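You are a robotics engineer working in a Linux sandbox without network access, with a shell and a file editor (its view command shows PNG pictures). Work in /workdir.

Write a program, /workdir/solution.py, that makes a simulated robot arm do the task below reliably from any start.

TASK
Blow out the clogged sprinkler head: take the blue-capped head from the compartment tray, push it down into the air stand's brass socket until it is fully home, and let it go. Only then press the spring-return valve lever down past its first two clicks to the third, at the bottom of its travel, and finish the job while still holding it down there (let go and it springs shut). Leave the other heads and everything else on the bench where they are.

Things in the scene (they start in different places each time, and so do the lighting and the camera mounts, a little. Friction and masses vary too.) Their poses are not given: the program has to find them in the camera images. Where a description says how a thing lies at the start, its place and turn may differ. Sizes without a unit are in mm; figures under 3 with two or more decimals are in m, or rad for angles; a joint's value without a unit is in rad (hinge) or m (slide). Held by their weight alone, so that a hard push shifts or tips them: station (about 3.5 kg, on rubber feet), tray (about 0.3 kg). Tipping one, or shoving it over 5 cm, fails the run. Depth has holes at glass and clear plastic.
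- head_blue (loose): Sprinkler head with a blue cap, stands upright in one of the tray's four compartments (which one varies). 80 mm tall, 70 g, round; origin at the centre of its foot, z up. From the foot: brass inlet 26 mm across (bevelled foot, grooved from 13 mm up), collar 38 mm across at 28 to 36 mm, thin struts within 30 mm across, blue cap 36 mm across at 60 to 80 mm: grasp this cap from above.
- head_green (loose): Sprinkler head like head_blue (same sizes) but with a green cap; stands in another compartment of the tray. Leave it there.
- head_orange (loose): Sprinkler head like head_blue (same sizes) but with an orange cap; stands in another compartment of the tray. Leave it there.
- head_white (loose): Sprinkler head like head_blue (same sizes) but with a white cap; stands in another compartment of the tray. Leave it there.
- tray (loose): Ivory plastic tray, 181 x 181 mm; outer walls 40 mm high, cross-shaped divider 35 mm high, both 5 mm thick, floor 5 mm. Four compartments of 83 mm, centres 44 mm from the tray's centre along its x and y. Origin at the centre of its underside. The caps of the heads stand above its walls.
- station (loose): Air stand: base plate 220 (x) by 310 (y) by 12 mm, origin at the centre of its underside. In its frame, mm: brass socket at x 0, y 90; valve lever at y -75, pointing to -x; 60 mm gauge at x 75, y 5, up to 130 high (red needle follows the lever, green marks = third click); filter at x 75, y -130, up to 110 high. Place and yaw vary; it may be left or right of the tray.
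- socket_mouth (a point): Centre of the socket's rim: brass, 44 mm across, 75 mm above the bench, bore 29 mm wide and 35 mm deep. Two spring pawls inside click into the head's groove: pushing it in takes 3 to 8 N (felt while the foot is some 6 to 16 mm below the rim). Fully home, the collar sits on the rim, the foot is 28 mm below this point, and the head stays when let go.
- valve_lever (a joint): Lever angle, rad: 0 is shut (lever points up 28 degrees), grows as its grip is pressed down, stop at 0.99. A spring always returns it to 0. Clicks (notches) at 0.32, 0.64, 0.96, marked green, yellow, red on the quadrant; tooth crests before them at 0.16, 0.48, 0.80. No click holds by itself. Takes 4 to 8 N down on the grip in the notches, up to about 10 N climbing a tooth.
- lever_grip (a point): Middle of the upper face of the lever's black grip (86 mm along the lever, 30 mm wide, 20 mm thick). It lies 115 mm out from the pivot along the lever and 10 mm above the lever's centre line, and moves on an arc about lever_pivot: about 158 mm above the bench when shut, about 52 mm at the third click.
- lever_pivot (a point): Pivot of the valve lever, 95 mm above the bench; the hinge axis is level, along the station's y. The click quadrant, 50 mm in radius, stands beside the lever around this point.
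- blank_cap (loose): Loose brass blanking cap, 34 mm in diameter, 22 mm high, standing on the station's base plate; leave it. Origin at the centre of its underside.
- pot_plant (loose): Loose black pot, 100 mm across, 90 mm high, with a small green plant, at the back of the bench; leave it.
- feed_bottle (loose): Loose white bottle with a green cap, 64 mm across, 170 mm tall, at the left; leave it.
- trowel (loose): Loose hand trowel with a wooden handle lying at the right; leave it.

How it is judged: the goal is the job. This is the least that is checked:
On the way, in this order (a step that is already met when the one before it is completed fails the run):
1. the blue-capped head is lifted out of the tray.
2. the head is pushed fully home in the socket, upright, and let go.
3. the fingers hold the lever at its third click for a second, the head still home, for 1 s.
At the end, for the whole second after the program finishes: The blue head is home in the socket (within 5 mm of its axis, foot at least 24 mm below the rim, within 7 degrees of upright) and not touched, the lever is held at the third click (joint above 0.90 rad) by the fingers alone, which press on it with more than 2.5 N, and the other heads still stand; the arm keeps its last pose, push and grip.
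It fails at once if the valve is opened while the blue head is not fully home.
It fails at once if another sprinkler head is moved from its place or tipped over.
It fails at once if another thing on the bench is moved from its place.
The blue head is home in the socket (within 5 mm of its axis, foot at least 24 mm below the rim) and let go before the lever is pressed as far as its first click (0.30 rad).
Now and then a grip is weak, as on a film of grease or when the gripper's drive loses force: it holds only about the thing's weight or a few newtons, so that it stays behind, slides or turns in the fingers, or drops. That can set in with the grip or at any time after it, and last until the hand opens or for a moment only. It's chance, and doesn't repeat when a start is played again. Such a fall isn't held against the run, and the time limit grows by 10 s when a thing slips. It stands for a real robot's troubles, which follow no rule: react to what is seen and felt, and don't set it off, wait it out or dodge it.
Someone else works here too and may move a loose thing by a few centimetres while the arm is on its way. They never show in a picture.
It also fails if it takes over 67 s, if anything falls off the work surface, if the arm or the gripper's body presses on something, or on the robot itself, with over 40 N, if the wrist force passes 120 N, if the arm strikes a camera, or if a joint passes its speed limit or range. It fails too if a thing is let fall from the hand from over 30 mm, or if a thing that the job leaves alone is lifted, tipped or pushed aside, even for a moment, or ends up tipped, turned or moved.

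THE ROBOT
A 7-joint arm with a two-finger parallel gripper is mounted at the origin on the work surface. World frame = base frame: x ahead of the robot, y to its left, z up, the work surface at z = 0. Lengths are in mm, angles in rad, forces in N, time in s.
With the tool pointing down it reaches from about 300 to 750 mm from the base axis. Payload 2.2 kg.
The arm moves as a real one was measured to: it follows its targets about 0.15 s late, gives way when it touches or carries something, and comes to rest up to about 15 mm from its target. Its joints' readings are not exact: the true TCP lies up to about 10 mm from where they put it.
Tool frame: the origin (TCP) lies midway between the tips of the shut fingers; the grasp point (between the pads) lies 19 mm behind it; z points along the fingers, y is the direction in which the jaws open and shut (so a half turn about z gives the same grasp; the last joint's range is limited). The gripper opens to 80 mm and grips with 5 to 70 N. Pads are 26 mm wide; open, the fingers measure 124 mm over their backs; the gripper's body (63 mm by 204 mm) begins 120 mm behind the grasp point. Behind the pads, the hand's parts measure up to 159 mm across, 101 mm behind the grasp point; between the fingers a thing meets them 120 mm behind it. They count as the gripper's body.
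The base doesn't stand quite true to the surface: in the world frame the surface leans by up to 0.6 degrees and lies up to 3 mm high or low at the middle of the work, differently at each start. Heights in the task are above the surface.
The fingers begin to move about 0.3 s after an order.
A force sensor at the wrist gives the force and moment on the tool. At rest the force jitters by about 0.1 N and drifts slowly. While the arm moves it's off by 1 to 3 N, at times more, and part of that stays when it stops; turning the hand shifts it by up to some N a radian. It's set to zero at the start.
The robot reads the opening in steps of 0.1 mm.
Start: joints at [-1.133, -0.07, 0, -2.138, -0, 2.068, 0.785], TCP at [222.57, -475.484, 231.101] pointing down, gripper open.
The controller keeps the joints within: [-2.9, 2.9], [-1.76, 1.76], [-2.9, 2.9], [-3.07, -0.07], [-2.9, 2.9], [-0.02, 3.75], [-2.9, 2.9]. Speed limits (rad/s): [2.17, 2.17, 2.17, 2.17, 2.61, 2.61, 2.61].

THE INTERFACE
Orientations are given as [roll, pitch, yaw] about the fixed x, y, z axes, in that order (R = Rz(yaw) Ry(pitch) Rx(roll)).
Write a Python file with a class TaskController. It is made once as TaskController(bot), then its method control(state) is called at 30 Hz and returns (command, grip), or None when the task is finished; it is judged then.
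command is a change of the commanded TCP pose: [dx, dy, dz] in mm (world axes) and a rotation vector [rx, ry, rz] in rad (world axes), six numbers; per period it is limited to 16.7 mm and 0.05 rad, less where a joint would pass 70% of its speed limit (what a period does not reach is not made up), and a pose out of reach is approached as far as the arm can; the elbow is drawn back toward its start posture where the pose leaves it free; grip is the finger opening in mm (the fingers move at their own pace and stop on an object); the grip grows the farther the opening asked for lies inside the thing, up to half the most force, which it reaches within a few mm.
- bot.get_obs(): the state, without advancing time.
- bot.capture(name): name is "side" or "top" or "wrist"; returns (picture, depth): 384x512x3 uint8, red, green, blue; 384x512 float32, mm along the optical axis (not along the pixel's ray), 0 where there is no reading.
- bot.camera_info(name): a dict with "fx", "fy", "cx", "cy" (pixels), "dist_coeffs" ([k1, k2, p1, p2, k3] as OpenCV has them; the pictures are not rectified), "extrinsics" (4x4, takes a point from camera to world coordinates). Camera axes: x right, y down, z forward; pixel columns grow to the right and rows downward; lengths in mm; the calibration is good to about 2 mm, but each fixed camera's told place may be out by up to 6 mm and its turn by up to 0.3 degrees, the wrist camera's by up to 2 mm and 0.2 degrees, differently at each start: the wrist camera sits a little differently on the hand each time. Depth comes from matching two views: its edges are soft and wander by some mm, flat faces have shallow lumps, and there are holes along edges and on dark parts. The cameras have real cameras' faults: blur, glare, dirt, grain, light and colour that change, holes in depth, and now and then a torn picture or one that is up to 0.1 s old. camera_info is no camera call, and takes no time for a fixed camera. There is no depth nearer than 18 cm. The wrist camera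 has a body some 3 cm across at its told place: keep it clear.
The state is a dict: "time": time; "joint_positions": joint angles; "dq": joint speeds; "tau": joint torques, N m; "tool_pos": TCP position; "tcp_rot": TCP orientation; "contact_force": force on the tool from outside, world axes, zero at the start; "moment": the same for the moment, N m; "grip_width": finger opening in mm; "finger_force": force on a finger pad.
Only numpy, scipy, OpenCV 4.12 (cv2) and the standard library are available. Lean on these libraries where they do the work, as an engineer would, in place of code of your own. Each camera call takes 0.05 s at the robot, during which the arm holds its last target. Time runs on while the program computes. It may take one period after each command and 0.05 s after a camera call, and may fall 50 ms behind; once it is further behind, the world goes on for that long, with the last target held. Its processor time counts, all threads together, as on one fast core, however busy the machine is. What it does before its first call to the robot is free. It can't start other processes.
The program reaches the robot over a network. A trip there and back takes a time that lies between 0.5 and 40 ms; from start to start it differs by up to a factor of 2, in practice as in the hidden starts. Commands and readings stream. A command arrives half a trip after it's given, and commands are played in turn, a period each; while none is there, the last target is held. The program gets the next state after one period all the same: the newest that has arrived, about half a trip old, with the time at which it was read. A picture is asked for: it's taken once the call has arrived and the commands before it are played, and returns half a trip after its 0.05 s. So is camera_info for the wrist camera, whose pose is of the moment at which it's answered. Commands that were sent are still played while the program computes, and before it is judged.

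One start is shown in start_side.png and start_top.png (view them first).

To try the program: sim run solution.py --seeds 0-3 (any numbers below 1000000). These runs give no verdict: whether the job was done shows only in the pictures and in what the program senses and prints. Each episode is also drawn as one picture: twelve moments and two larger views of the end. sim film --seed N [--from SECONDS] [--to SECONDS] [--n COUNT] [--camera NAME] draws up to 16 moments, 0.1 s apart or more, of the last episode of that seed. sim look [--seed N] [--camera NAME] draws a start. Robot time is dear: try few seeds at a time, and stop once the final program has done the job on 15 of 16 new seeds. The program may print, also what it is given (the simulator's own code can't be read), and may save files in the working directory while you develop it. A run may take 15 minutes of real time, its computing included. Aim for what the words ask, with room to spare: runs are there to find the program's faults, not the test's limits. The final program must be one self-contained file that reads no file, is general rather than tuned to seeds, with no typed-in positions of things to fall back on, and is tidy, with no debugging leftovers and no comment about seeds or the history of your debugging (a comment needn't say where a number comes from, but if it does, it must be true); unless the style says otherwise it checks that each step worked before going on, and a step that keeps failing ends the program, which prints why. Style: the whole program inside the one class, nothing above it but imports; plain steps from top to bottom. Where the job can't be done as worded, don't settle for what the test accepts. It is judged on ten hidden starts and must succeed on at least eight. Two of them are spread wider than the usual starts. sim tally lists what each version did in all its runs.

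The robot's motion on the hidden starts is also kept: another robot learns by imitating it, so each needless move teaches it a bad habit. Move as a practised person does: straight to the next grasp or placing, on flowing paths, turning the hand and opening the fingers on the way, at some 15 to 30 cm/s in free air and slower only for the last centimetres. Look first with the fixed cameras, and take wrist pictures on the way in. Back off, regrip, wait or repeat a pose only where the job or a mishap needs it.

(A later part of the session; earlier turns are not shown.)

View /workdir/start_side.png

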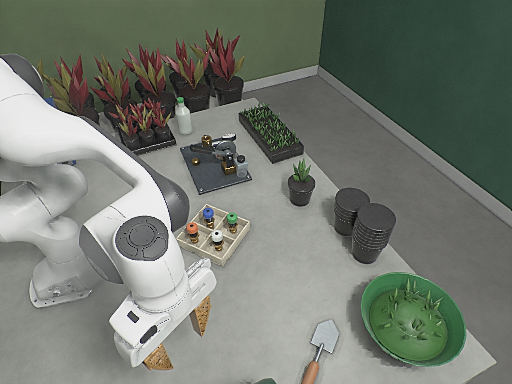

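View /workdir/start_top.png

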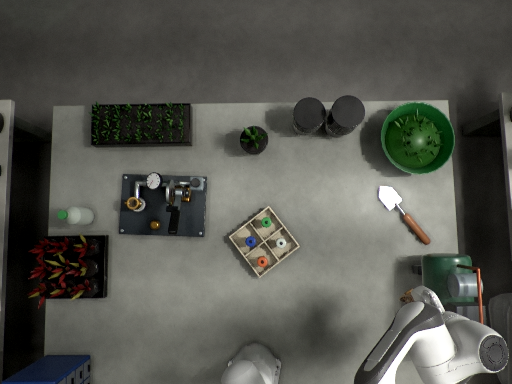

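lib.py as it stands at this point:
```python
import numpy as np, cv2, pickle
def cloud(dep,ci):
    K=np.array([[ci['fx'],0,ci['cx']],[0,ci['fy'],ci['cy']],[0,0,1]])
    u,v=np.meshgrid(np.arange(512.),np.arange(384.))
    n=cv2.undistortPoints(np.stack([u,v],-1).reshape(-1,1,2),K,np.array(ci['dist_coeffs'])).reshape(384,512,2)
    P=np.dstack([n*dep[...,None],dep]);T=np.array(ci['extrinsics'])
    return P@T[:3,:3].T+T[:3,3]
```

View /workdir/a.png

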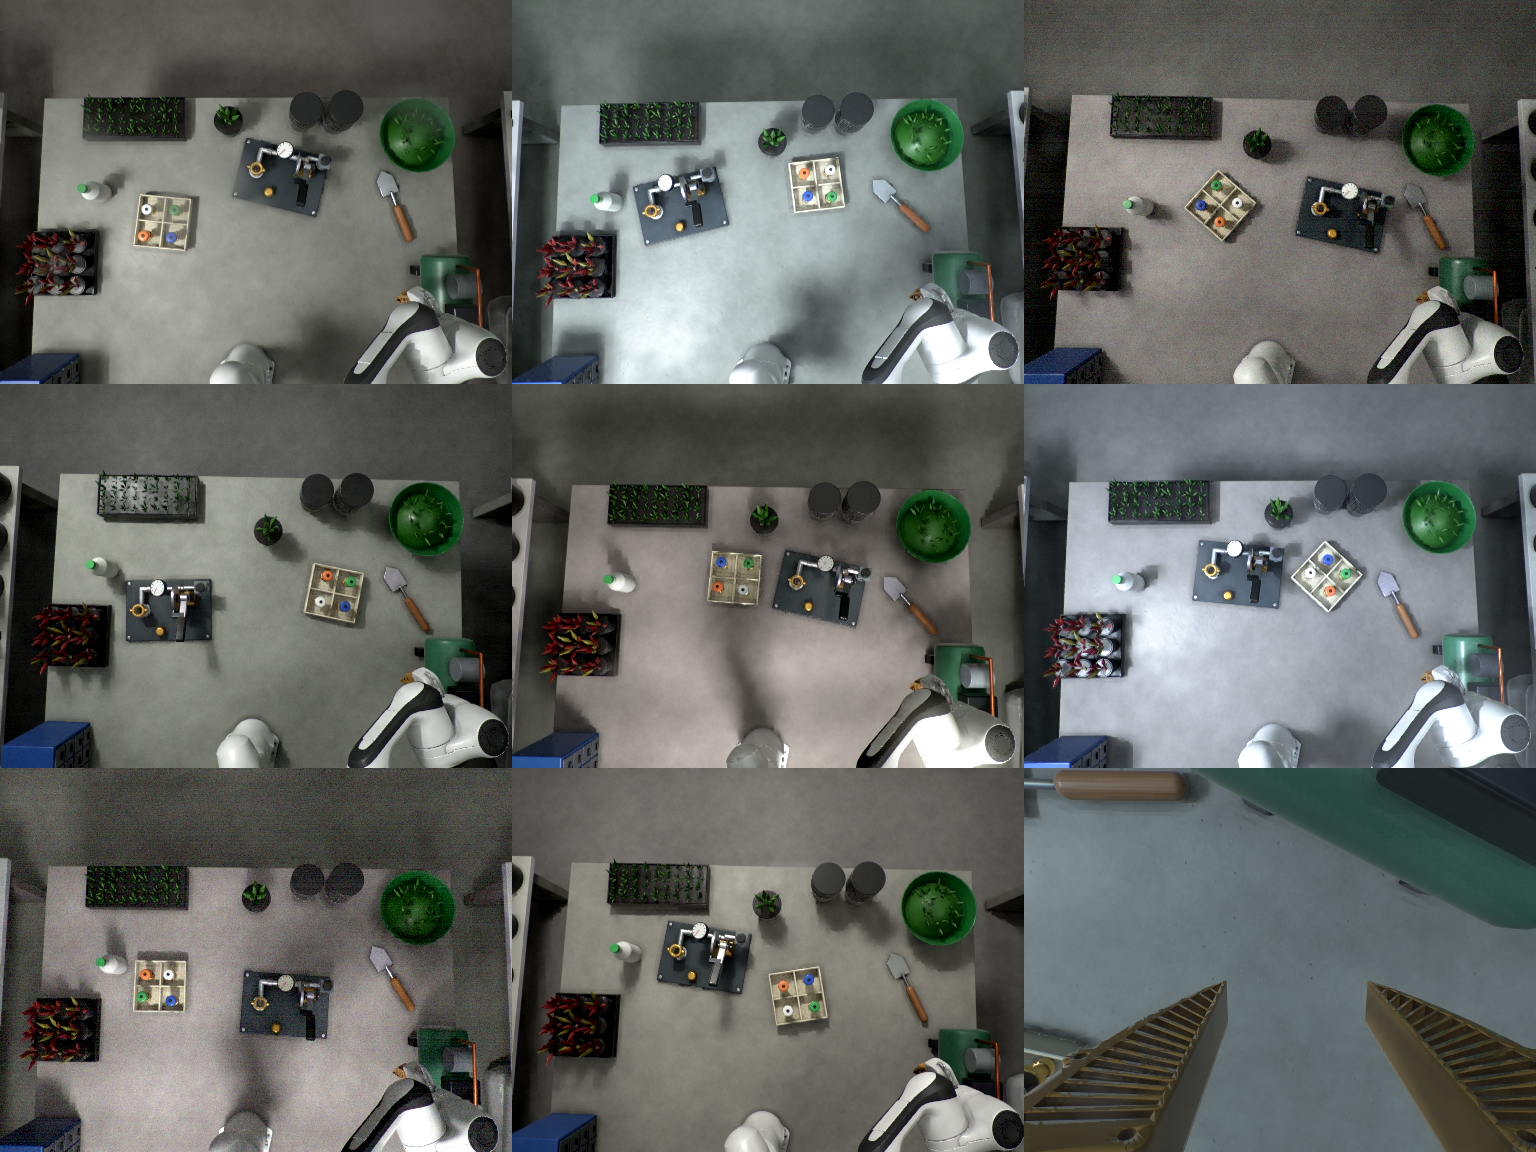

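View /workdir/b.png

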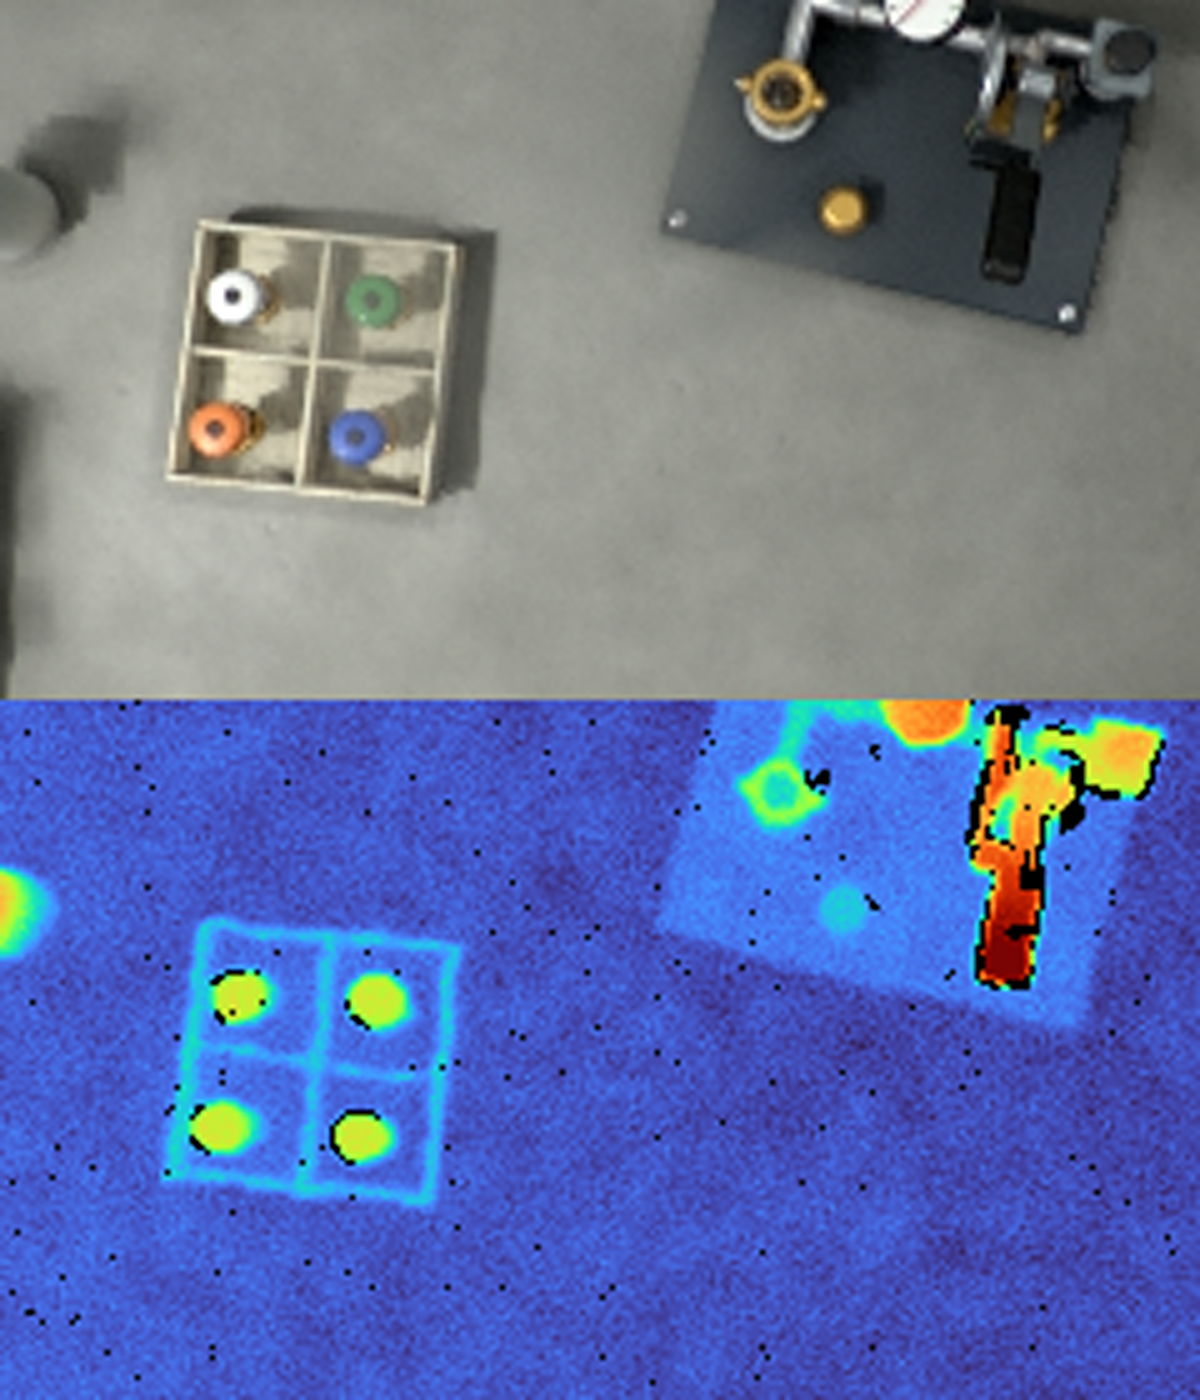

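```bash
cd /workdir; cat > v2.py <<'E'
from lib import *
import time
from scipy import ndimage as ni
def model(x,y,px=30):
    h=np.where((abs(x)<110)&(abs(y)<155),12.,0)
    h[np.hypot(x,y-90)<22]=65
    h[np.hypot(x-75,y-5)<30]=125
    h[np.hypot(x-75,y+130)<22]=100
    o=px-x
    m=(abs(y+75)<15)&(o>0)&(o<135)
    h[m]=106+o[m]*.53
    return h
A=[];I=[]
for s in range(8):
    D=pickle.load(open(f'd/s{s}.pkl','rb'))
    (im,dep),ci=D['top'];t=time.time();P=cloud(dep,ci)
    ok=(dep>0)&(P[...,0]>150)&(P[...,0]<900)&(abs(P[...,1])<650)
    p=P[ok];col=im[ok];q=p[abs(p[:,2])<20][::5]
    for tol in (8,5,4):
        c=np.linalg.lstsq(np.c_[q[:,:2],np.ones(len(q))],q[:,2],rcond=None)[0]
        q=q[abs(q[:,2]-q[:,:2]@c[:2]-c[2])<tol]
    h=p[:,2]-p[:,:2]@c[:2]-c[2]
    H=np.full((151,261),-99,'f4');i=np.rint((p[:,:2]-[150,-650])/5).astype(int)
    np.maximum.at(H,(i[:,0],i[:,1]),h.astype('f4'));W=(H>-99).astype('f4');H=np.sqrt(np.clip(H,0,200))
    best=(1e18,)
    gx,gy=np.mgrid[-40:41,-40:41]*5.
    for yaw in np.radians(np.arange(-60,61,2)):
        x=np.cos(yaw)*gx+np.sin(yaw)*gy;y=-np.sin(yaw)*gx+np.cos(yaw)*gy
        M=((abs(x)<120)&(abs(y)<165)).astype('f4');T=np.sqrt(model(x,y)).astype('f4')
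        f=lambda a,b:cv2.matchTemplate(a,b,cv2.TM_CCORR)
        e=(f(H*H,M)-2*f(H,T)+f(W,T*T)+1000)/(f(W,M)+1)
        k=np.unravel_index(e.argmin(),e.shape)
        best=min(best,(e[k],150+5*(k[0]+40),-650+5*(k[1]+40),yaw))
    print(s,np.round(c,4),np.round(best,2),time.time()-t)
    _,X,Y,yaw=best;d=p[:,:2]-[X,Y]
    l=np.c_[np.cos(yaw)*d[:,0]+np.sin(yaw)*d[:,1],-np.sin(yaw)*d[:,0]+np.cos(yaw)*d[:,1]]
    m=(abs(l[:,1]+75)<8)&(l[:,0]<-40)&(l[:,0]>-90)&(h>120);print(' lever',np.median(l[m,0]+(h[m]-106.3)/.532))
    c_=col.astype(float);b=(c_[:,2]-np.maximum(c_[:,0],c_[:,1]))/(c_.sum(1)+30)
    m=(b>.08)&(h>65)&(h<100);print(' blue',m.sum(),p[m].mean(0),p[m].std(0),np.median(b[m]),np.median(h[m]))
    img=np.zeros((320,400,3),'u1');cm=cv2.applyColorMap(np.clip((h+10)*1.3,0,255).astype('u1'),cv2.COLORMAP_TURBO)[:,0]
    for k in np.argsort(h):
        if abs(l[k]).max()<200: cv2.circle(img,(int(200-l[k,1]),int(160-l[k,0])),2,cm[k].tolist(),-1)
    for x,y in((0,90),(75,5),(75,-130),(-70,-75)):cv2.circle(img,(200-y,160-x),2,(255,255,255),-1)
    I.append(img)
cv2.imwrite('a.png',np.vstack([np.hstack(I[:4]),np.hstack(I[4:])]))
E
python3 v2.py
```

View /workdir/a.png

```text
0 [-8.0000e-04  7.3000e-03  6.3488e+00] [ 5.01e+00  6.60e+02 -1.20e+02 -2.10e-01] 0.24579548835754395
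 lever 33.810717617341
 blue 82 [430.53362621 291.09076857  87.31939576] [ 51.11226432 115.16739467   6.35014438] 0.14412823708627615 80.64918008634206
1 [-1.000e-02  3.500e-03  5.741e+00] [5.76e+00 5.55e+02 3.05e+02 2.40e-01] 0.22543096542358398
 lever 30.841981698348462
 blue 75 [558.10597101 -78.41156762  80.03009958] [ 61.51221056 211.56788916   7.02035523] 0.21867321867321868 81.85417557103617
2 [0.0039 0.007  2.8143] [ 5.66e+00  5.25e+02 -2.60e+02 -2.10e-01] 0.22175145149230957
 lever 36.53924405039331
 blue 95 [525.72593263 215.11710266  88.17122943] [ 82.30759729 205.0087797    5.16254719] 0.207492795389049 82.4426980597962
3 [ 9.6000e-03 -2.0000e-04 -5.6728e+00] [5.75e+00 4.50e+02 3.15e+02 3.00e-02] 0.21846222877502441
 lever 39.05792584670483
 blue 82 [ 473.22497181 -310.28811598   80.24282945] [8.19680794 9.24248734 5.89502427] 0.234375 83.268976569247
4 [-6.5000e-03  2.0000e-04  4.2921e+00] [ 5.47e+00  5.65e+02 -1.95e+02 -1.70e-01] 0.218017578125
 lever 37.33930785809803
 blue 62 [645.68781755 152.93826591  80.63926454] [8.57511546 7.25895211 5.79559906] 0.22955772373829925 81.15896153926053
5 [-6.0000e-04  9.4000e-03 -7.0931e+00] [ 5.17e+00  6.00e+02  1.25e+02 -1.00e-01] 0.21951079368591309
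 lever 41.00994872276002
 blue 145 [528.36264764 113.46143269  70.93499604] [146.79821533 360.30172957   6.00623532] 0.20342612419700215 77.2067658008451
6 [-7.100e-03 -3.000e-04  5.247e+00] [ 5.07e+00  4.45e+02 -1.35e+02 -3.00e-02] 0.22409462928771973
 lever 36.1772317853886
 blue 102 [446.24021638 300.73077995  81.62893672] [ 66.52633242 183.85420682   7.52056965] 0.21600914570775306 81.36258809734632
7 [ 0.008   0.0081 -1.7923] [ 5.78e+00  6.05e+02  2.25e+02 -1.00e-01] 0.21991300582885742
 lever 31.973818854386607
 blue 67 [ 527.50379335 -145.12888458   82.51285241] [7.86808608 8.00108522 6.8699136 ] 0.257372654155496 82.09225350901583
```

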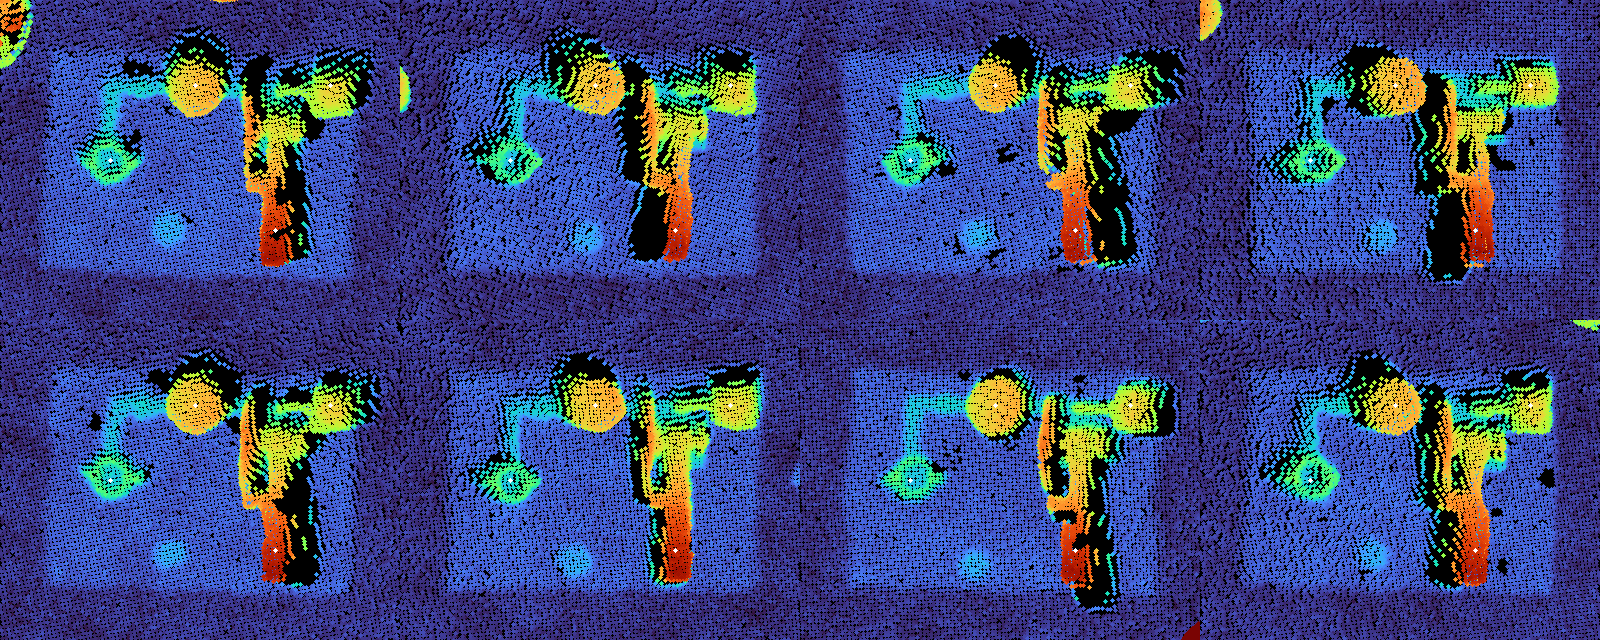

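```bash
cd /workdir; cat > probe2.py <<'E'
import numpy as np, pickle, cv2
from scipy.spatial.transform import Rotation as Rot
class TaskController:
    def __init__(s,bot):
        s.bot=bot;s.g=s.run();s.log=[];s.pics=[];s.grip=60;s.v=np.zeros(3)
    def control(s,st):
        s.st=st
        c=next(s.g,None)
        s.log.append((st,s.p.copy(),s.yaw))
        if c is None: pickle.dump((s.log,s.pics),open('d/probe2.pkl','wb'));return None
        return c,s.grip
    def move(s,g,yaw,v=250):
        p0=s.p.copy();y0=s.yaw;n=int(max(np.linalg.norm(g-p0)/v*1.5,.5)*30)
        for i in range(1,n+1):
            u=i/n;u=u*u*(3-2*u);p=p0+(g-p0)*u;y=y0+(yaw-y0)*u
            c=np.r_[p-s.p,0,0,y-s.yaw];s.p=p;s.yaw=y
            yield c
    def wait(s,t):
        for i in range(int(t*30)): yield np.zeros(6)
    def servo(s,g,t):
        for i in range(int(t*30)):
            d=(g-s.st['tool_pos'])*.08;s.p=s.p+d
            yield np.r_[d,0,0,0]
    def pic(s):
        a=s.bot.get_obs();x=s.bot.capture('wrist');b=s.bot.get_obs();ci=s.bot.camera_info('wrist');c=s.bot.get_obs()
        s.pics.append((x,ci,a,b,c));print(a['time'],b['time'],c['time'])
        return x,ci
    def run(s):
        s.p=s.st['tool_pos'].copy();s.yaw=s.st['tcp_rot'][2]
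        yield from s.move(np.array([527.,-145,170]),0);yield from s.wait(.7)
        (im,dep),ci=s.pic()
        K=np.array([[ci['fx'],0,ci['cx']],[0,ci['fy'],ci['cy']],[0,0,1]])
        c=im.astype(float);m=((c[...,2]-c[...,:2].max(2))/(c.sum(2)+30)>.12)&(dep>0)
        v,u=np.nonzero(m);n=cv2.undistortPoints(np.c_[u,v].astype(float)[:,None],K,ci['dist_coeffs'])[:,0]
        P=np.c_[n,np.ones(len(n))]*dep[m][:,None];T=ci['extrinsics'];P=P@T[:3,:3].T+T[:3,3]
        cap=np.median(P,0);print(cap)
        yield from s.move(cap+[0,0,30],0);yield from s.wait(.3);yield from s.servo(cap+[0,0,30],1.5);s.pic()
        yield from s.move(s.p-[0,0,58],0,100);yield from s.wait(.5);s.pic()
        s.grip=20;yield from s.wait(1.2);s.pic()
        yield from s.move(s.p+[0,0,130],0);yield from s.wait(.5);s.pic()
        so=np.array([614.,314.5,0])
        yield from s.move(s.p+[0,0,60],0)
        yield from s.move(so+[-30,-120,240],-.1);yield from s.wait(.5);s.pic()
        yield from s.move(so+[-20,-30,200],-.1);yield from s.wait(.5);s.pic()
        yield from s.move(so+[-25,0,160],-.1);yield from s.wait(.5);s.pic()
        yield from s.move(so+[0,0,155],-.1);yield from s.wait(.3);yield from s.servo(so+[0,0,155],2);s.pic()
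        for d in ([2,0,0],[0,2,0],[-4,0,0],[0,-4,0]):
            yield from s.move(s.p+d,-.1);yield from s.wait(.4)
E
sim run probe2.py --seeds 7; cat > v3.py <<'E'
from lib import *
np.set_printoptions(precision=2,suppress=True,linewidth=200)
L,P=pickle.load(open('d/probe2.pkl','rb'))
for st,p,y in L[::5]: print('%.2f'%st['time'],p,st['tool_pos']-p,np.degrees([st['tcp_rot'][0]%(2*np.pi)-np.pi,st['tcp_rot'][1],st['tcp_rot'][2]-y]),st['contact_force'],'%.1f %.1f'%(st['grip_width'],st['finger_force']))
R=[x[0][0][...,::-1] for x in P]
cv2.imwrite('a.png',np.vstack([np.hstack(R[i:i+3]) for i in (0,3,6)]))
R=[]
for x in P:
    Q=cloud(x[0][1],x[1]);h=cv2.applyColorMap(np.clip((Q[...,2]+10)*1.4,0,255).astype('u1'),cv2.COLORMAP_TURBO);h[x[0][1]==0]=0;R.append(h)
cv2.imwrite('b.png',np.vstack([np.hstack(R[i:i+3]) for i in (0,3,6)]))
E
python3 v3.py
```

View /workdir/a.png

View /workdir/b.png

```text
seed 7: ran (22.84 s)
  peaks (forces smoothed over 0.04 s; joint_speed as a share of its limit): {'wrist_N': 2.69, 'joint_speed': 0.25}
  printed:
    3.4 3.45 3.45
    [ 536.04994826 -151.52470466   89.08562472]
    5.75 5.8083 5.8083
    7.175 7.225 7.225
    8.425 8.475 8.475
    9.7417 9.8 9.8
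    12.8667 12.9167 12.9167
    13.9833 14.0333 14.0333
    15.0333 15.0917 15.0917
    17.8917 17.9417 17.9417
seed 7 drawn, picture: /workdir/pics/film_9_7.png
1 run
0.00 [ 222.63 -475.17  229.46] [-0.14 -0.15  0.03] [ 0.    0.17 -0.03] [0. 0. 0.] 80.5 0.0
0.17 [ 227.26 -470.15  228.56] [-4.75 -5.19  0.95] [-0.    0.17 -1.01] [-0.02 -0.1  -0.04] 80.5 0.0
0.33 [ 237.81 -458.7   226.49] [-12.61 -14.78   2.45] [-0.01  0.24 -2.91] [-0.74 -0.83 -0.02] 79.4 0.0
0.50 [ 253.44 -441.75  223.44] [-16.23 -21.62   1.56] [-0.07  0.73 -4.56] [-0.78 -0.45  0.28] 64.8 0.0
0.67 [ 273.28 -420.23  219.57] [-19.44 -25.83   1.18] [-0.16  1.33 -5.95] [-0.77 -0.46 -1.  ] 60.1 0.0
0.83 [ 296.47 -395.07  215.03] [-24.16 -28.07   2.84] [-0.31  1.81 -6.9 ] [-0.4  -0.54  0.16] 60.0 0.0
1.00 [ 322.16 -367.21  210.02] [-27.68 -30.25   4.03] [-0.53  1.92 -7.55] [-0.78 -0.78  0.02] 60.0 0.0
1.17 [ 349.47 -337.57  204.68] [-29.66 -31.7    4.21] [-0.63  1.89 -7.98] [ 0.24  0.05 -0.53] 60.0 0.0
1.33 [ 377.57 -307.1   199.19] [-30.57 -32.15   4.44] [-0.6   1.8  -8.21] [-1.19 -0.35 -0.01] 60.0 0.0
1.50 [ 405.57 -276.72  193.72] [-31.33 -31.34   5.33] [-0.59  1.61 -8.24] [0.08 0.85 0.32] 60.0 0.0
1.67 [ 432.63 -247.37  188.44] [-32.51 -29.28   7.74] [-0.72  1.26 -8.05] [-1.92 -0.71  0.94] 60.0 0.0
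1.83 [ 457.88 -219.98  183.5 ] [-32.89 -26.27   7.09] [-0.75  0.9  -7.66] [-0.84 -1.32  0.58] 60.0 0.0
2.00 [ 480.47 -195.47  179.09] [-31.9  -22.15   5.22] [-0.55  0.61 -7.11] [ 1.46  0.01 -0.67] 60.0 0.0
2.17 [ 499.54 -174.79  175.36] [-27.8  -17.35   5.29] [-0.11  0.39 -6.38] [-0.07 -0.   -1.33] 60.0 0.0
2.33 [ 514.22 -158.86  172.5 ] [-22.83 -11.59   4.36] [ 0.35  0.31 -5.4 ] [-0.4   1.08 -0.59] 60.0 0.0
2.50 [ 523.66 -148.62  170.65] [-17.27  -6.14   2.79] [ 0.47  0.35 -4.08] [ 0.87  0.63 -0.46] 60.0 0.0
2.67 [ 527. -145.  170.] [-10.08   0.56   1.07] [ 0.5   0.37 -2.47] [-0.5   0.42  0.06] 60.0 0.0
2.83 [ 527. -145.  170.] [-5.16  4.6  -0.19] [ 0.52  0.38 -1.36] [-0.23  0.57 -0.06] 60.0 0.0
3.00 [ 527. -145.  170.] [-4.98  2.92 -0.26] [ 0.49  0.37 -1.16] [-0.32 -0.27  0.03] 60.0 0.0
3.17 [ 527. -145.  170.] [-5.01  2.52 -0.28] [ 0.45  0.38 -1.1 ] [-0.22  0.04 -0.18] 60.0 0.0
3.33 [ 527. -145.  170.] [-4.92  2.8  -0.34] [ 0.41  0.39 -1.06] [-0.28  0.22 -0.19] 60.0 0.0
3.55 [ 528.59 -146.14  161.07] [-6.55  3.64  8.56] [ 0.37  0.4  -1.05] [-0.43  0.13 -0.02] 60.0 0.0
3.72 [ 532.86 -149.23  137.01] [-10.72   6.46  28.84] [ 0.46  0.56 -1.08] [-0.54  0.44  1.05] 60.0 0.0
3.88 [ 535.93 -151.44  119.73] [-9.9   5.87 24.72] [ 0.64  0.73 -0.99] [-1.14  0.06  1.19] 60.0 0.0
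4.05 [ 536.05 -151.52  119.09] [-6.18  3.3  -0.57] [ 0.9   0.96 -0.92] [ 0.31  0.52 -1.99] 60.0 0.0
4.22 [ 536.05 -151.52  119.09] [-4.37  3.01 -5.29] [ 0.87  0.87 -0.87] [-0.62 -0.43 -0.29] 60.0 0.0
4.38 [ 537.08 -152.67  120.56] [-2.84  3.83 -4.44] [ 0.7  0.6 -0.8] [-0.31  0.28 -0.04] 60.0 0.0
4.55 [ 537.6  -153.42  121.54] [-2.51  3.11 -4.51] [ 0.58  0.5  -0.89] [-0.32  0.33  0.01] 60.0 0.0
4.72 [ 537.74 -153.52  122.11] [-1.64  1.75 -4.05] [ 0.46  0.39 -0.97] [-0.37  0.29  0.14] 60.0 0.0
4.88 [ 537.57 -153.32  122.39] [-0.94  1.18 -3.9 ] [ 0.37  0.34 -0.97] [-0.45  0.26  0.19] 60.0 0.0
5.05 [ 537.32 -153.07  122.63] [-0.63  0.93 -4.15] [ 0.31  0.36 -0.94] [-0.52  0.33  0.13] 60.0 0.0
5.22 [ 537.08 -152.79  122.87] [-0.38  0.54 -4.3 ] [ 0.24  0.37 -0.92] [-0.52  0.16  0.1 ] 60.0 0.0
5.38 [ 536.8  -152.47  123.  ] [-0.    0.1  -4.08] [ 0.16  0.35 -0.9 ] [-0.52  0.17 -0.06] 60.0 0.0
5.55 [ 536.48 -152.14  123.01] [ 0.4  -0.21 -3.87] [ 0.1   0.35 -0.87] [-0.44  0.3   0.08] 60.0 0.0
5.72 [ 536.14 -151.81  122.97] [ 0.78 -0.52 -3.78] [ 0.05  0.35 -0.85] [-0.46  0.2  -0.02] 60.0 0.0
5.94 [ 536.14 -151.81  117.36] [ 0.78 -0.48  1.82] [-0.01  0.37 -0.82] [-0.5   0.35 -0.17] 60.0 0.0
6.11 [ 536.14 -151.81  103.83] [-0.15 -0.46 14.55] [-0.03  0.49 -0.83] [-0.14 -0.1   0.55] 60.0 0.0
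6.28 [ 536.14 -151.81   87.33] [-4.58  0.84 21.38] [ 0.14  1.04 -0.82] [-0.84  0.63  1.34] 60.0 0.0
6.44 [ 536.14 -151.81   72.81] [-5.45  1.55 17.7 ] [ 0.3   1.15 -0.83] [-0.08  0.69  0.14] 60.0 0.0
6.61 [ 536.14 -151.81   65.22] [-4.71  1.67  8.61] [ 0.42  1.17 -0.85] [ 0.16 -0.15  0.3 ] 60.0 0.0
6.78 [ 536.14 -151.81   64.97] [-3.74  1.51 -0.08] [ 0.46  1.13 -0.86] [-0.49 -0.26 -0.52] 60.0 0.0
6.94 [ 536.14 -151.81   64.97] [-3.17  1.27 -0.83] [ 0.39  1.05 -0.85] [-0.47 -0.04  0.29] 60.0 0.0
7.11 [ 536.14 -151.81   64.97] [-3.07  1.13 -0.83] [ 0.34  1.04 -0.84] [-0.33  0.11 -0.05] 60.0 0.0
7.33 [ 536.14 -151.81   64.97] [-3.13  0.92 -0.86] [ 0.28  1.06 -0.84] [-0.38  0.31 -0.  ] 60.0 0.0
7.49 [ 536.14 -151.81   64.97] [-3.14  0.8  -0.87] [ 0.25  1.06 -0.83] [-0.21  0.27  0.1 ] 60.0 0.0
7.66 [ 536.14 -151.81   64.97] [-3.18  0.68 -0.9 ] [ 0.21  1.07 -0.82] [-0.24  0.41  0.08] 50.8 0.0
7.83 [ 536.14 -151.81   64.97] [-3.22  0.53 -0.91] [ 0.18  1.08 -0.81] [-0.3   0.41  0.22] 34.4 4.2
7.99 [ 536.14 -151.81   64.97] [-3.19  0.54 -0.93] [ 0.14  1.09 -0.79] [-0.54  0.29  0.77] 32.6 35.0
8.16 [ 536.14 -151.81   64.97] [-3.15  0.56 -0.91] [ 0.11  1.09 -0.77] [-0.56  0.59  0.85] 32.6 35.0
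8.32 [ 536.14 -151.81   64.97] [-3.15  0.56 -0.94] [ 0.08  1.1  -0.75] [-0.55  0.55  1.23] 32.6 35.0
8.54 [ 536.14 -151.81   71.03] [-3.14  0.49 -7.01] [ 0.05  1.1  -0.72] [-0.37  0.41  0.49] 33.6 6.8
8.71 [ 536.14 -151.81  101.21] [ -2.41  -0.18 -35.7 ] [-0.03  0.95 -0.72] [-0.47  0.16 -2.54] 34.0 5.3
8.88 [ 536.14 -151.81  142.62] [  6.8   -3.63 -55.44] [-0.56 -0.59 -0.69] [ 0.62 -0.55 -2.19] 30.7 35.0
9.04 [ 536.14 -151.81  179.21] [  9.73  -5.62 -46.04] [-1.   -1.09 -0.67] [ 0.24  0.07 -0.71] 30.7 35.0
9.21 [ 536.14 -151.81  194.97] [  6.59  -5.45 -17.7 ] [-1.32 -1.21 -0.66] [ 0.16 -0.03 -0.79] 30.7 35.0
9.38 [ 536.14 -151.81  194.97] [ 3.22 -4.61  1.49] [-1.37 -1.13 -0.65] [-0.9   0.39  1.04] 30.7 35.0
9.54 [ 536.14 -151.81  194.97] [ 1.93 -4.36 -0.42] [-1.28 -0.81 -0.64] [-0.33  0.4  -0.95] 30.7 35.0
9.71 [ 536.14 -151.81  194.97] [ 1.54 -4.4  -1.84] [-1.24 -0.66 -0.64] [-0.47  0.31 -0.84] 30.7 35.0
9.93 [ 536.14 -151.81  210.53] [  1.56  -4.31 -17.39] [-1.25 -0.66 -0.63] [-0.46  0.02 -0.76] 30.7 35.0
10.10 [ 536.14 -151.81  239.42] [  3.85  -5.11 -38.56] [-1.29 -0.71 -0.65] [-0.59  0.3  -2.88] 30.7 35.0
10.27 [ 536.14 -151.81  254.97] [  6.47  -6.31 -24.01] [-1.41 -0.9  -0.7 ] [ 0.1   0.39 -0.62] 30.7 35.0
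10.43 [ 537.02 -145.42  254.7 ] [  3.62 -11.71   0.59] [-1.43 -1.07 -0.62] [-0.33 -0.07  1.43] 30.7 35.0
10.60 [ 539.47 -127.69  253.93] [  0.47 -24.16   1.28] [-1.22 -0.76  0.05] [-0.64 -0.89 -0.62] 30.7 35.0
10.77 [ 543.19 -100.81  252.77] [  0.26 -34.2    0.42] [-0.87 -0.62  1.53] [-1.13 -1.03 -0.49] 30.7 35.0
10.93 [547.87 -66.95 251.3 ] [  0.55 -39.48   0.28] [-0.72 -0.49  2.2 ] [-0.12  0.02 -1.33] 30.7 35.0
11.10 [553.21 -28.3  249.63] [ -0.41 -42.66   0.4 ] [-0.65 -0.36  2.49] [-0.35  0.35 -2.04] 30.7 35.0
11.27 [558.91  12.97 247.85] [ -2.93 -44.43   1.57] [-0.6  -0.34  2.63] [-1.06 -0.38  0.49] 30.7 35.0
11.43 [564.68  54.67 246.05] [ -8.17 -44.04   1.43] [-0.54 -0.19  2.66] [-0.7  -0.96 -1.23] 30.7 35.0
11.60 [570.2   94.63 244.32] [-12.51 -41.82   0.76] [-0.38 -0.08  2.59] [-0.42 -0.23 -0.37] 30.7 35.0
11.77 [575.18 130.67 242.76] [-12.45 -37.06   1.07] [ 0.01 -0.21  2.41] [-0.8  -0.98 -1.97] 30.7 35.0
11.93 [579.32 160.6  241.47] [-11.1  -29.41   0.35] [ 0.55 -0.28  2.15] [ 0.27  0.78 -0.18] 30.7 35.0
12.10 [582.31 182.25 240.53] [ -8.5  -20.29  -0.58] [ 0.87 -0.44  1.89] [-0.34  0.8  -1.11] 30.7 35.0
12.27 [583.85 193.44 240.05] [-4.9  -9.13 -1.54] [ 1.01 -0.68  1.61] [-0.12  0.79 -0.82] 30.7 35.0
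12.43 [584.  194.5 240. ] [-1.3   2.35 -2.56] [ 1.13 -0.83  1.35] [-0.79  0.68 -0.85] 30.7 35.0
12.60 [584.  194.5 240. ] [ 0.32  3.2  -2.83] [ 1.1  -0.79  1.18] [-0.14  0.14 -1.27] 30.7 35.0
12.77 [584.  194.5 240. ] [ 0.99  1.22 -2.53] [ 0.97 -0.8   1.01] [-0.29  0.33 -0.81] 30.7 35.0
12.98 [584.82 201.92 236.7 ] [ 0.1  -5.91  0.61] [ 0.83 -0.84  1.06] [-0.33  0.46 -0.75] 30.7 35.0
13.15 [588.56 235.53 221.76] [ -4.66 -35.18  14.27] [ 0.79 -0.75  1.16] [-0.59 -1.49 -0.09] 30.7 35.0
13.32 [592.6 271.9 205.6] [-13.41 -41.45  19.3 ] [0.8  0.05 1.26] [ 0.49 -1.89 -1.43] 30.7 35.0
13.48 [594.  284.5 200. ] [-15.82 -14.2    6.02] [0.43 0.74 1.42] [-0.33  1.02 -1.88] 30.7 35.0
13.65 [594.  284.5 200. ] [-10.17   3.77  -5.58] [0.3  0.92 1.39] [-0.83  1.25 -2.1 ] 30.7 35.0
13.82 [594.  284.5 200. ] [-3.04 -0.42 -3.9 ] [0.36 0.52 0.8 ] [ 0.01 -0.61 -0.3 ] 30.7 35.0
13.98 [593.94 284.88 199.49] [-1.78 -1.07 -2.42] [0.33 0.36 0.76] [-0.33  0.26 -1.16] 30.7 35.0
14.20 [592.24 295.06 185.92] [ -0.58 -10.36  10.79] [0.13 0.28 0.89] [-0.36 -0.34 -0.63] 30.7 35.0
14.37 [589.88 309.24 167.02] [ -2.46 -18.55  22.9 ] [-0.16  0.74  1.21] [ 0.13 -0.26 -0.31] 30.7 35.0
14.53 [589.  314.5 160. ] [-6.58 -7.29  8.99] [-0.24  1.26  1.35] [-0.62  0.65 -1.76] 30.7 35.0
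14.70 [589.  314.5 160. ] [-7.31  0.45 -5.62] [-0.32  1.33  1.36] [-0.68  0.95 -1.97] 30.7 35.0
14.87 [589.  314.5 160. ] [-4.1  -2.02 -4.5 ] [-0.36  1.06  1.09] [-0.06  0.14 -0.16] 30.7 35.0
15.03 [589.32 314.5  159.94] [-3.57 -2.57 -4.05] [-0.44  0.94  1.04] [-0.46  0.04 -0.95] 30.7 35.0
15.26 [597.8  314.5  158.24] [-12.08  -2.47  -2.48] [-0.61  0.84  1.1 ] [-0.46  0.35 -1.05] 30.7 35.0
15.43 [609.61 314.5  155.88] [-19.38  -5.04   1.8 ] [-0.63  0.48  0.77] [-1.06  0.42 -0.9 ] 30.7 35.0
15.59 [614.  314.5 155. ] [-12.23  -6.38   2.43] [-0.43 -0.05  0.22] [-1.19 -0.19 -0.5 ] 30.7 35.0
15.76 [614.  314.5 155. ] [-3.6  -5.04 -2.01] [-0.33 -0.22 -0.03] [ 0.15 -0.01 -1.28] 30.7 35.0
15.93 [614.31 315.03 155.49] [-2.18 -3.73 -3.49] [-0.36 -0.33  0.05] [-0.83  0.46 -1.  ] 30.7 35.0
16.09 [614.82 316.12 156.38] [-1.68 -4.19 -3.12] [-0.38 -0.53  0.09] [-0.55 -0.15 -0.75] 30.7 35.0
16.26 [614.9  317.01 156.76] [-0.72 -4.43 -2.21] [-0.38 -0.72  0.12] [-0.31  0.37 -0.95] 30.7 35.0
16.43 [614.75 317.57 156.76] [-0.36 -4.13 -1.59] [-0.38 -0.81  0.16] [-0.21  0.03 -0.77] 30.7 35.0
16.59 [614.64 317.85 156.68] [-0.43 -3.9  -1.49] [-0.39 -0.83  0.15] [-0.37  0.19 -0.81] 30.7 35.0
16.76 [614.59 318.01 156.64] [-0.51 -3.87 -1.56] [-0.4  -0.82  0.11] [-0.37  0.23 -1.  ] 30.7 35.0
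16.93 [614.58 318.12 156.63] [-0.55 -3.82 -1.64] [-0.41 -0.82  0.07] [-0.53  0.25 -0.95] 30.7 35.0
17.09 [614.57 318.17 156.63] [-0.54 -3.76 -1.61] [-0.41 -0.83  0.03] [-0.29 -0.04 -0.9 ] 30.7 35.0
17.26 [614.56 318.19 156.63] [-0.55 -3.72 -1.61] [-0.41 -0.83 -0.01] [-0.35 -0.02 -0.99] 30.7 35.0
17.43 [614.55 318.2  156.62] [-0.54 -3.69 -1.61] [-0.42 -0.83 -0.05] [-0.36  0.05 -0.96] 30.7 35.0
17.59 [614.54 318.21 156.62] [-0.53 -3.72 -1.63] [-0.42 -0.83 -0.09] [-0.44  0.07 -0.85] 30.7 35.0
17.76 [614.54 318.21 156.63] [-0.53 -3.69 -1.66] [-0.43 -0.83 -0.12] [-0.41  0.15 -0.98] 30.7 35.0
17.98 [614.63 318.21 156.64] [-0.6  -3.72 -1.67] [-0.43 -0.83 -0.17] [-0.3   0.25 -0.95] 30.7 35.0
18.14 [615.44 318.21 156.64] [-1.37 -3.68 -1.63] [-0.43 -0.84 -0.19] [-0.45  0.24 -1.  ] 30.7 35.0
18.31 [616.33 318.21 156.64] [-1.57 -3.74 -1.5 ] [-0.42 -0.88 -0.24] [-0.39 -0.17 -0.9 ] 30.7 35.0
18.48 [616.54 318.21 156.64] [-0.61 -3.74 -1.57] [-0.39 -0.94 -0.32] [-0.62  0.02 -0.82] 30.7 35.0
18.64 [616.54 318.21 156.64] [-0.03 -3.53 -1.78] [-0.37 -0.95 -0.35] [-0.55  0.12 -0.93] 30.7 35.0
18.81 [616.54 318.21 156.64] [ 0.04 -3.38 -1.79] [-0.37 -0.96 -0.36] [-0.43  0.08 -0.81] 30.7 35.0
18.98 [616.54 318.73 156.64] [ 0.05 -3.87 -1.76] [-0.37 -0.97 -0.38] [-0.52  0.14 -0.91] 30.7 35.0
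19.14 [616.54 319.69 156.64] [ 0.02 -4.48 -1.69] [-0.36 -0.97 -0.38] [-0.19 -0.22 -1.05] 30.7 35.0
19.31 [616.54 320.21 156.64] [-0.02 -3.9  -1.64] [-0.33 -0.99 -0.33] [-0.47  0.04 -0.98] 30.7 35.0
19.48 [616.54 320.21 156.64] [ 0.1  -3.17 -1.74] [-0.32 -1.01 -0.29] [-0.35  0.26 -1.02] 30.7 35.0
19.64 [616.54 320.21 156.64] [ 0.29 -3.24 -1.82] [-0.33 -1.02 -0.32] [-0.73  0.1  -0.94] 30.7 35.0
19.81 [616.12 320.21 156.64] [ 0.77 -3.28 -1.77] [-0.32 -1.02 -0.34] [-0.42  0.2  -0.96] 30.7 35.0
19.98 [614.34 320.21 156.64] [ 2.44 -3.08 -1.79] [-0.32 -1.02 -0.34] [-0.43  0.11 -1.02] 30.7 35.0
20.14 [612.73 320.21 156.64] [ 3.66 -2.3  -1.76] [-0.3  -1.01 -0.29] [-0.56  0.54 -0.64] 30.7 35.0
20.31 [612.54 320.21 156.64] [ 3.42 -1.46 -1.76] [-0.3  -1.01 -0.22] [-0.32  0.31 -0.81] 30.7 35.0
20.48 [612.54 320.21 156.64] [ 3.37 -1.39 -1.78] [-0.31 -1.01 -0.23] [-0.53  0.19 -0.88] 30.7 35.0
20.64 [612.54 320.16 156.64] [ 3.46 -1.5  -1.77] [-0.31 -1.01 -0.25] [-0.39  0.17 -0.72] 30.7 35.0
20.81 [612.54 318.8  156.64] [ 3.45 -0.15 -1.79] [-0.31 -1.01 -0.26] [-0.36  0.19 -0.74] 30.7 35.0
20.98 [612.54 316.91 156.64] [ 3.91  0.85 -1.8 ] [-0.34 -1.03 -0.34] [-0.28  0.17 -0.65] 30.7 35.0
21.14 [612.54 316.21 156.64] [ 4.76 -0.13 -1.82] [-0.4  -1.06 -0.49] [-0.3   0.12 -0.76] 30.7 35.0
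21.31 [612.54 316.21 156.64] [ 5.11 -0.8  -1.81] [-0.41 -1.07 -0.56] [-0.37  0.14 -0.78] 30.7 35.0
21.48 [612.54 316.21 156.64] [ 5.07 -0.72 -1.82] [-0.4  -1.07 -0.56] [-0.54 -0.   -0.6 ] 30.7 35.0
```

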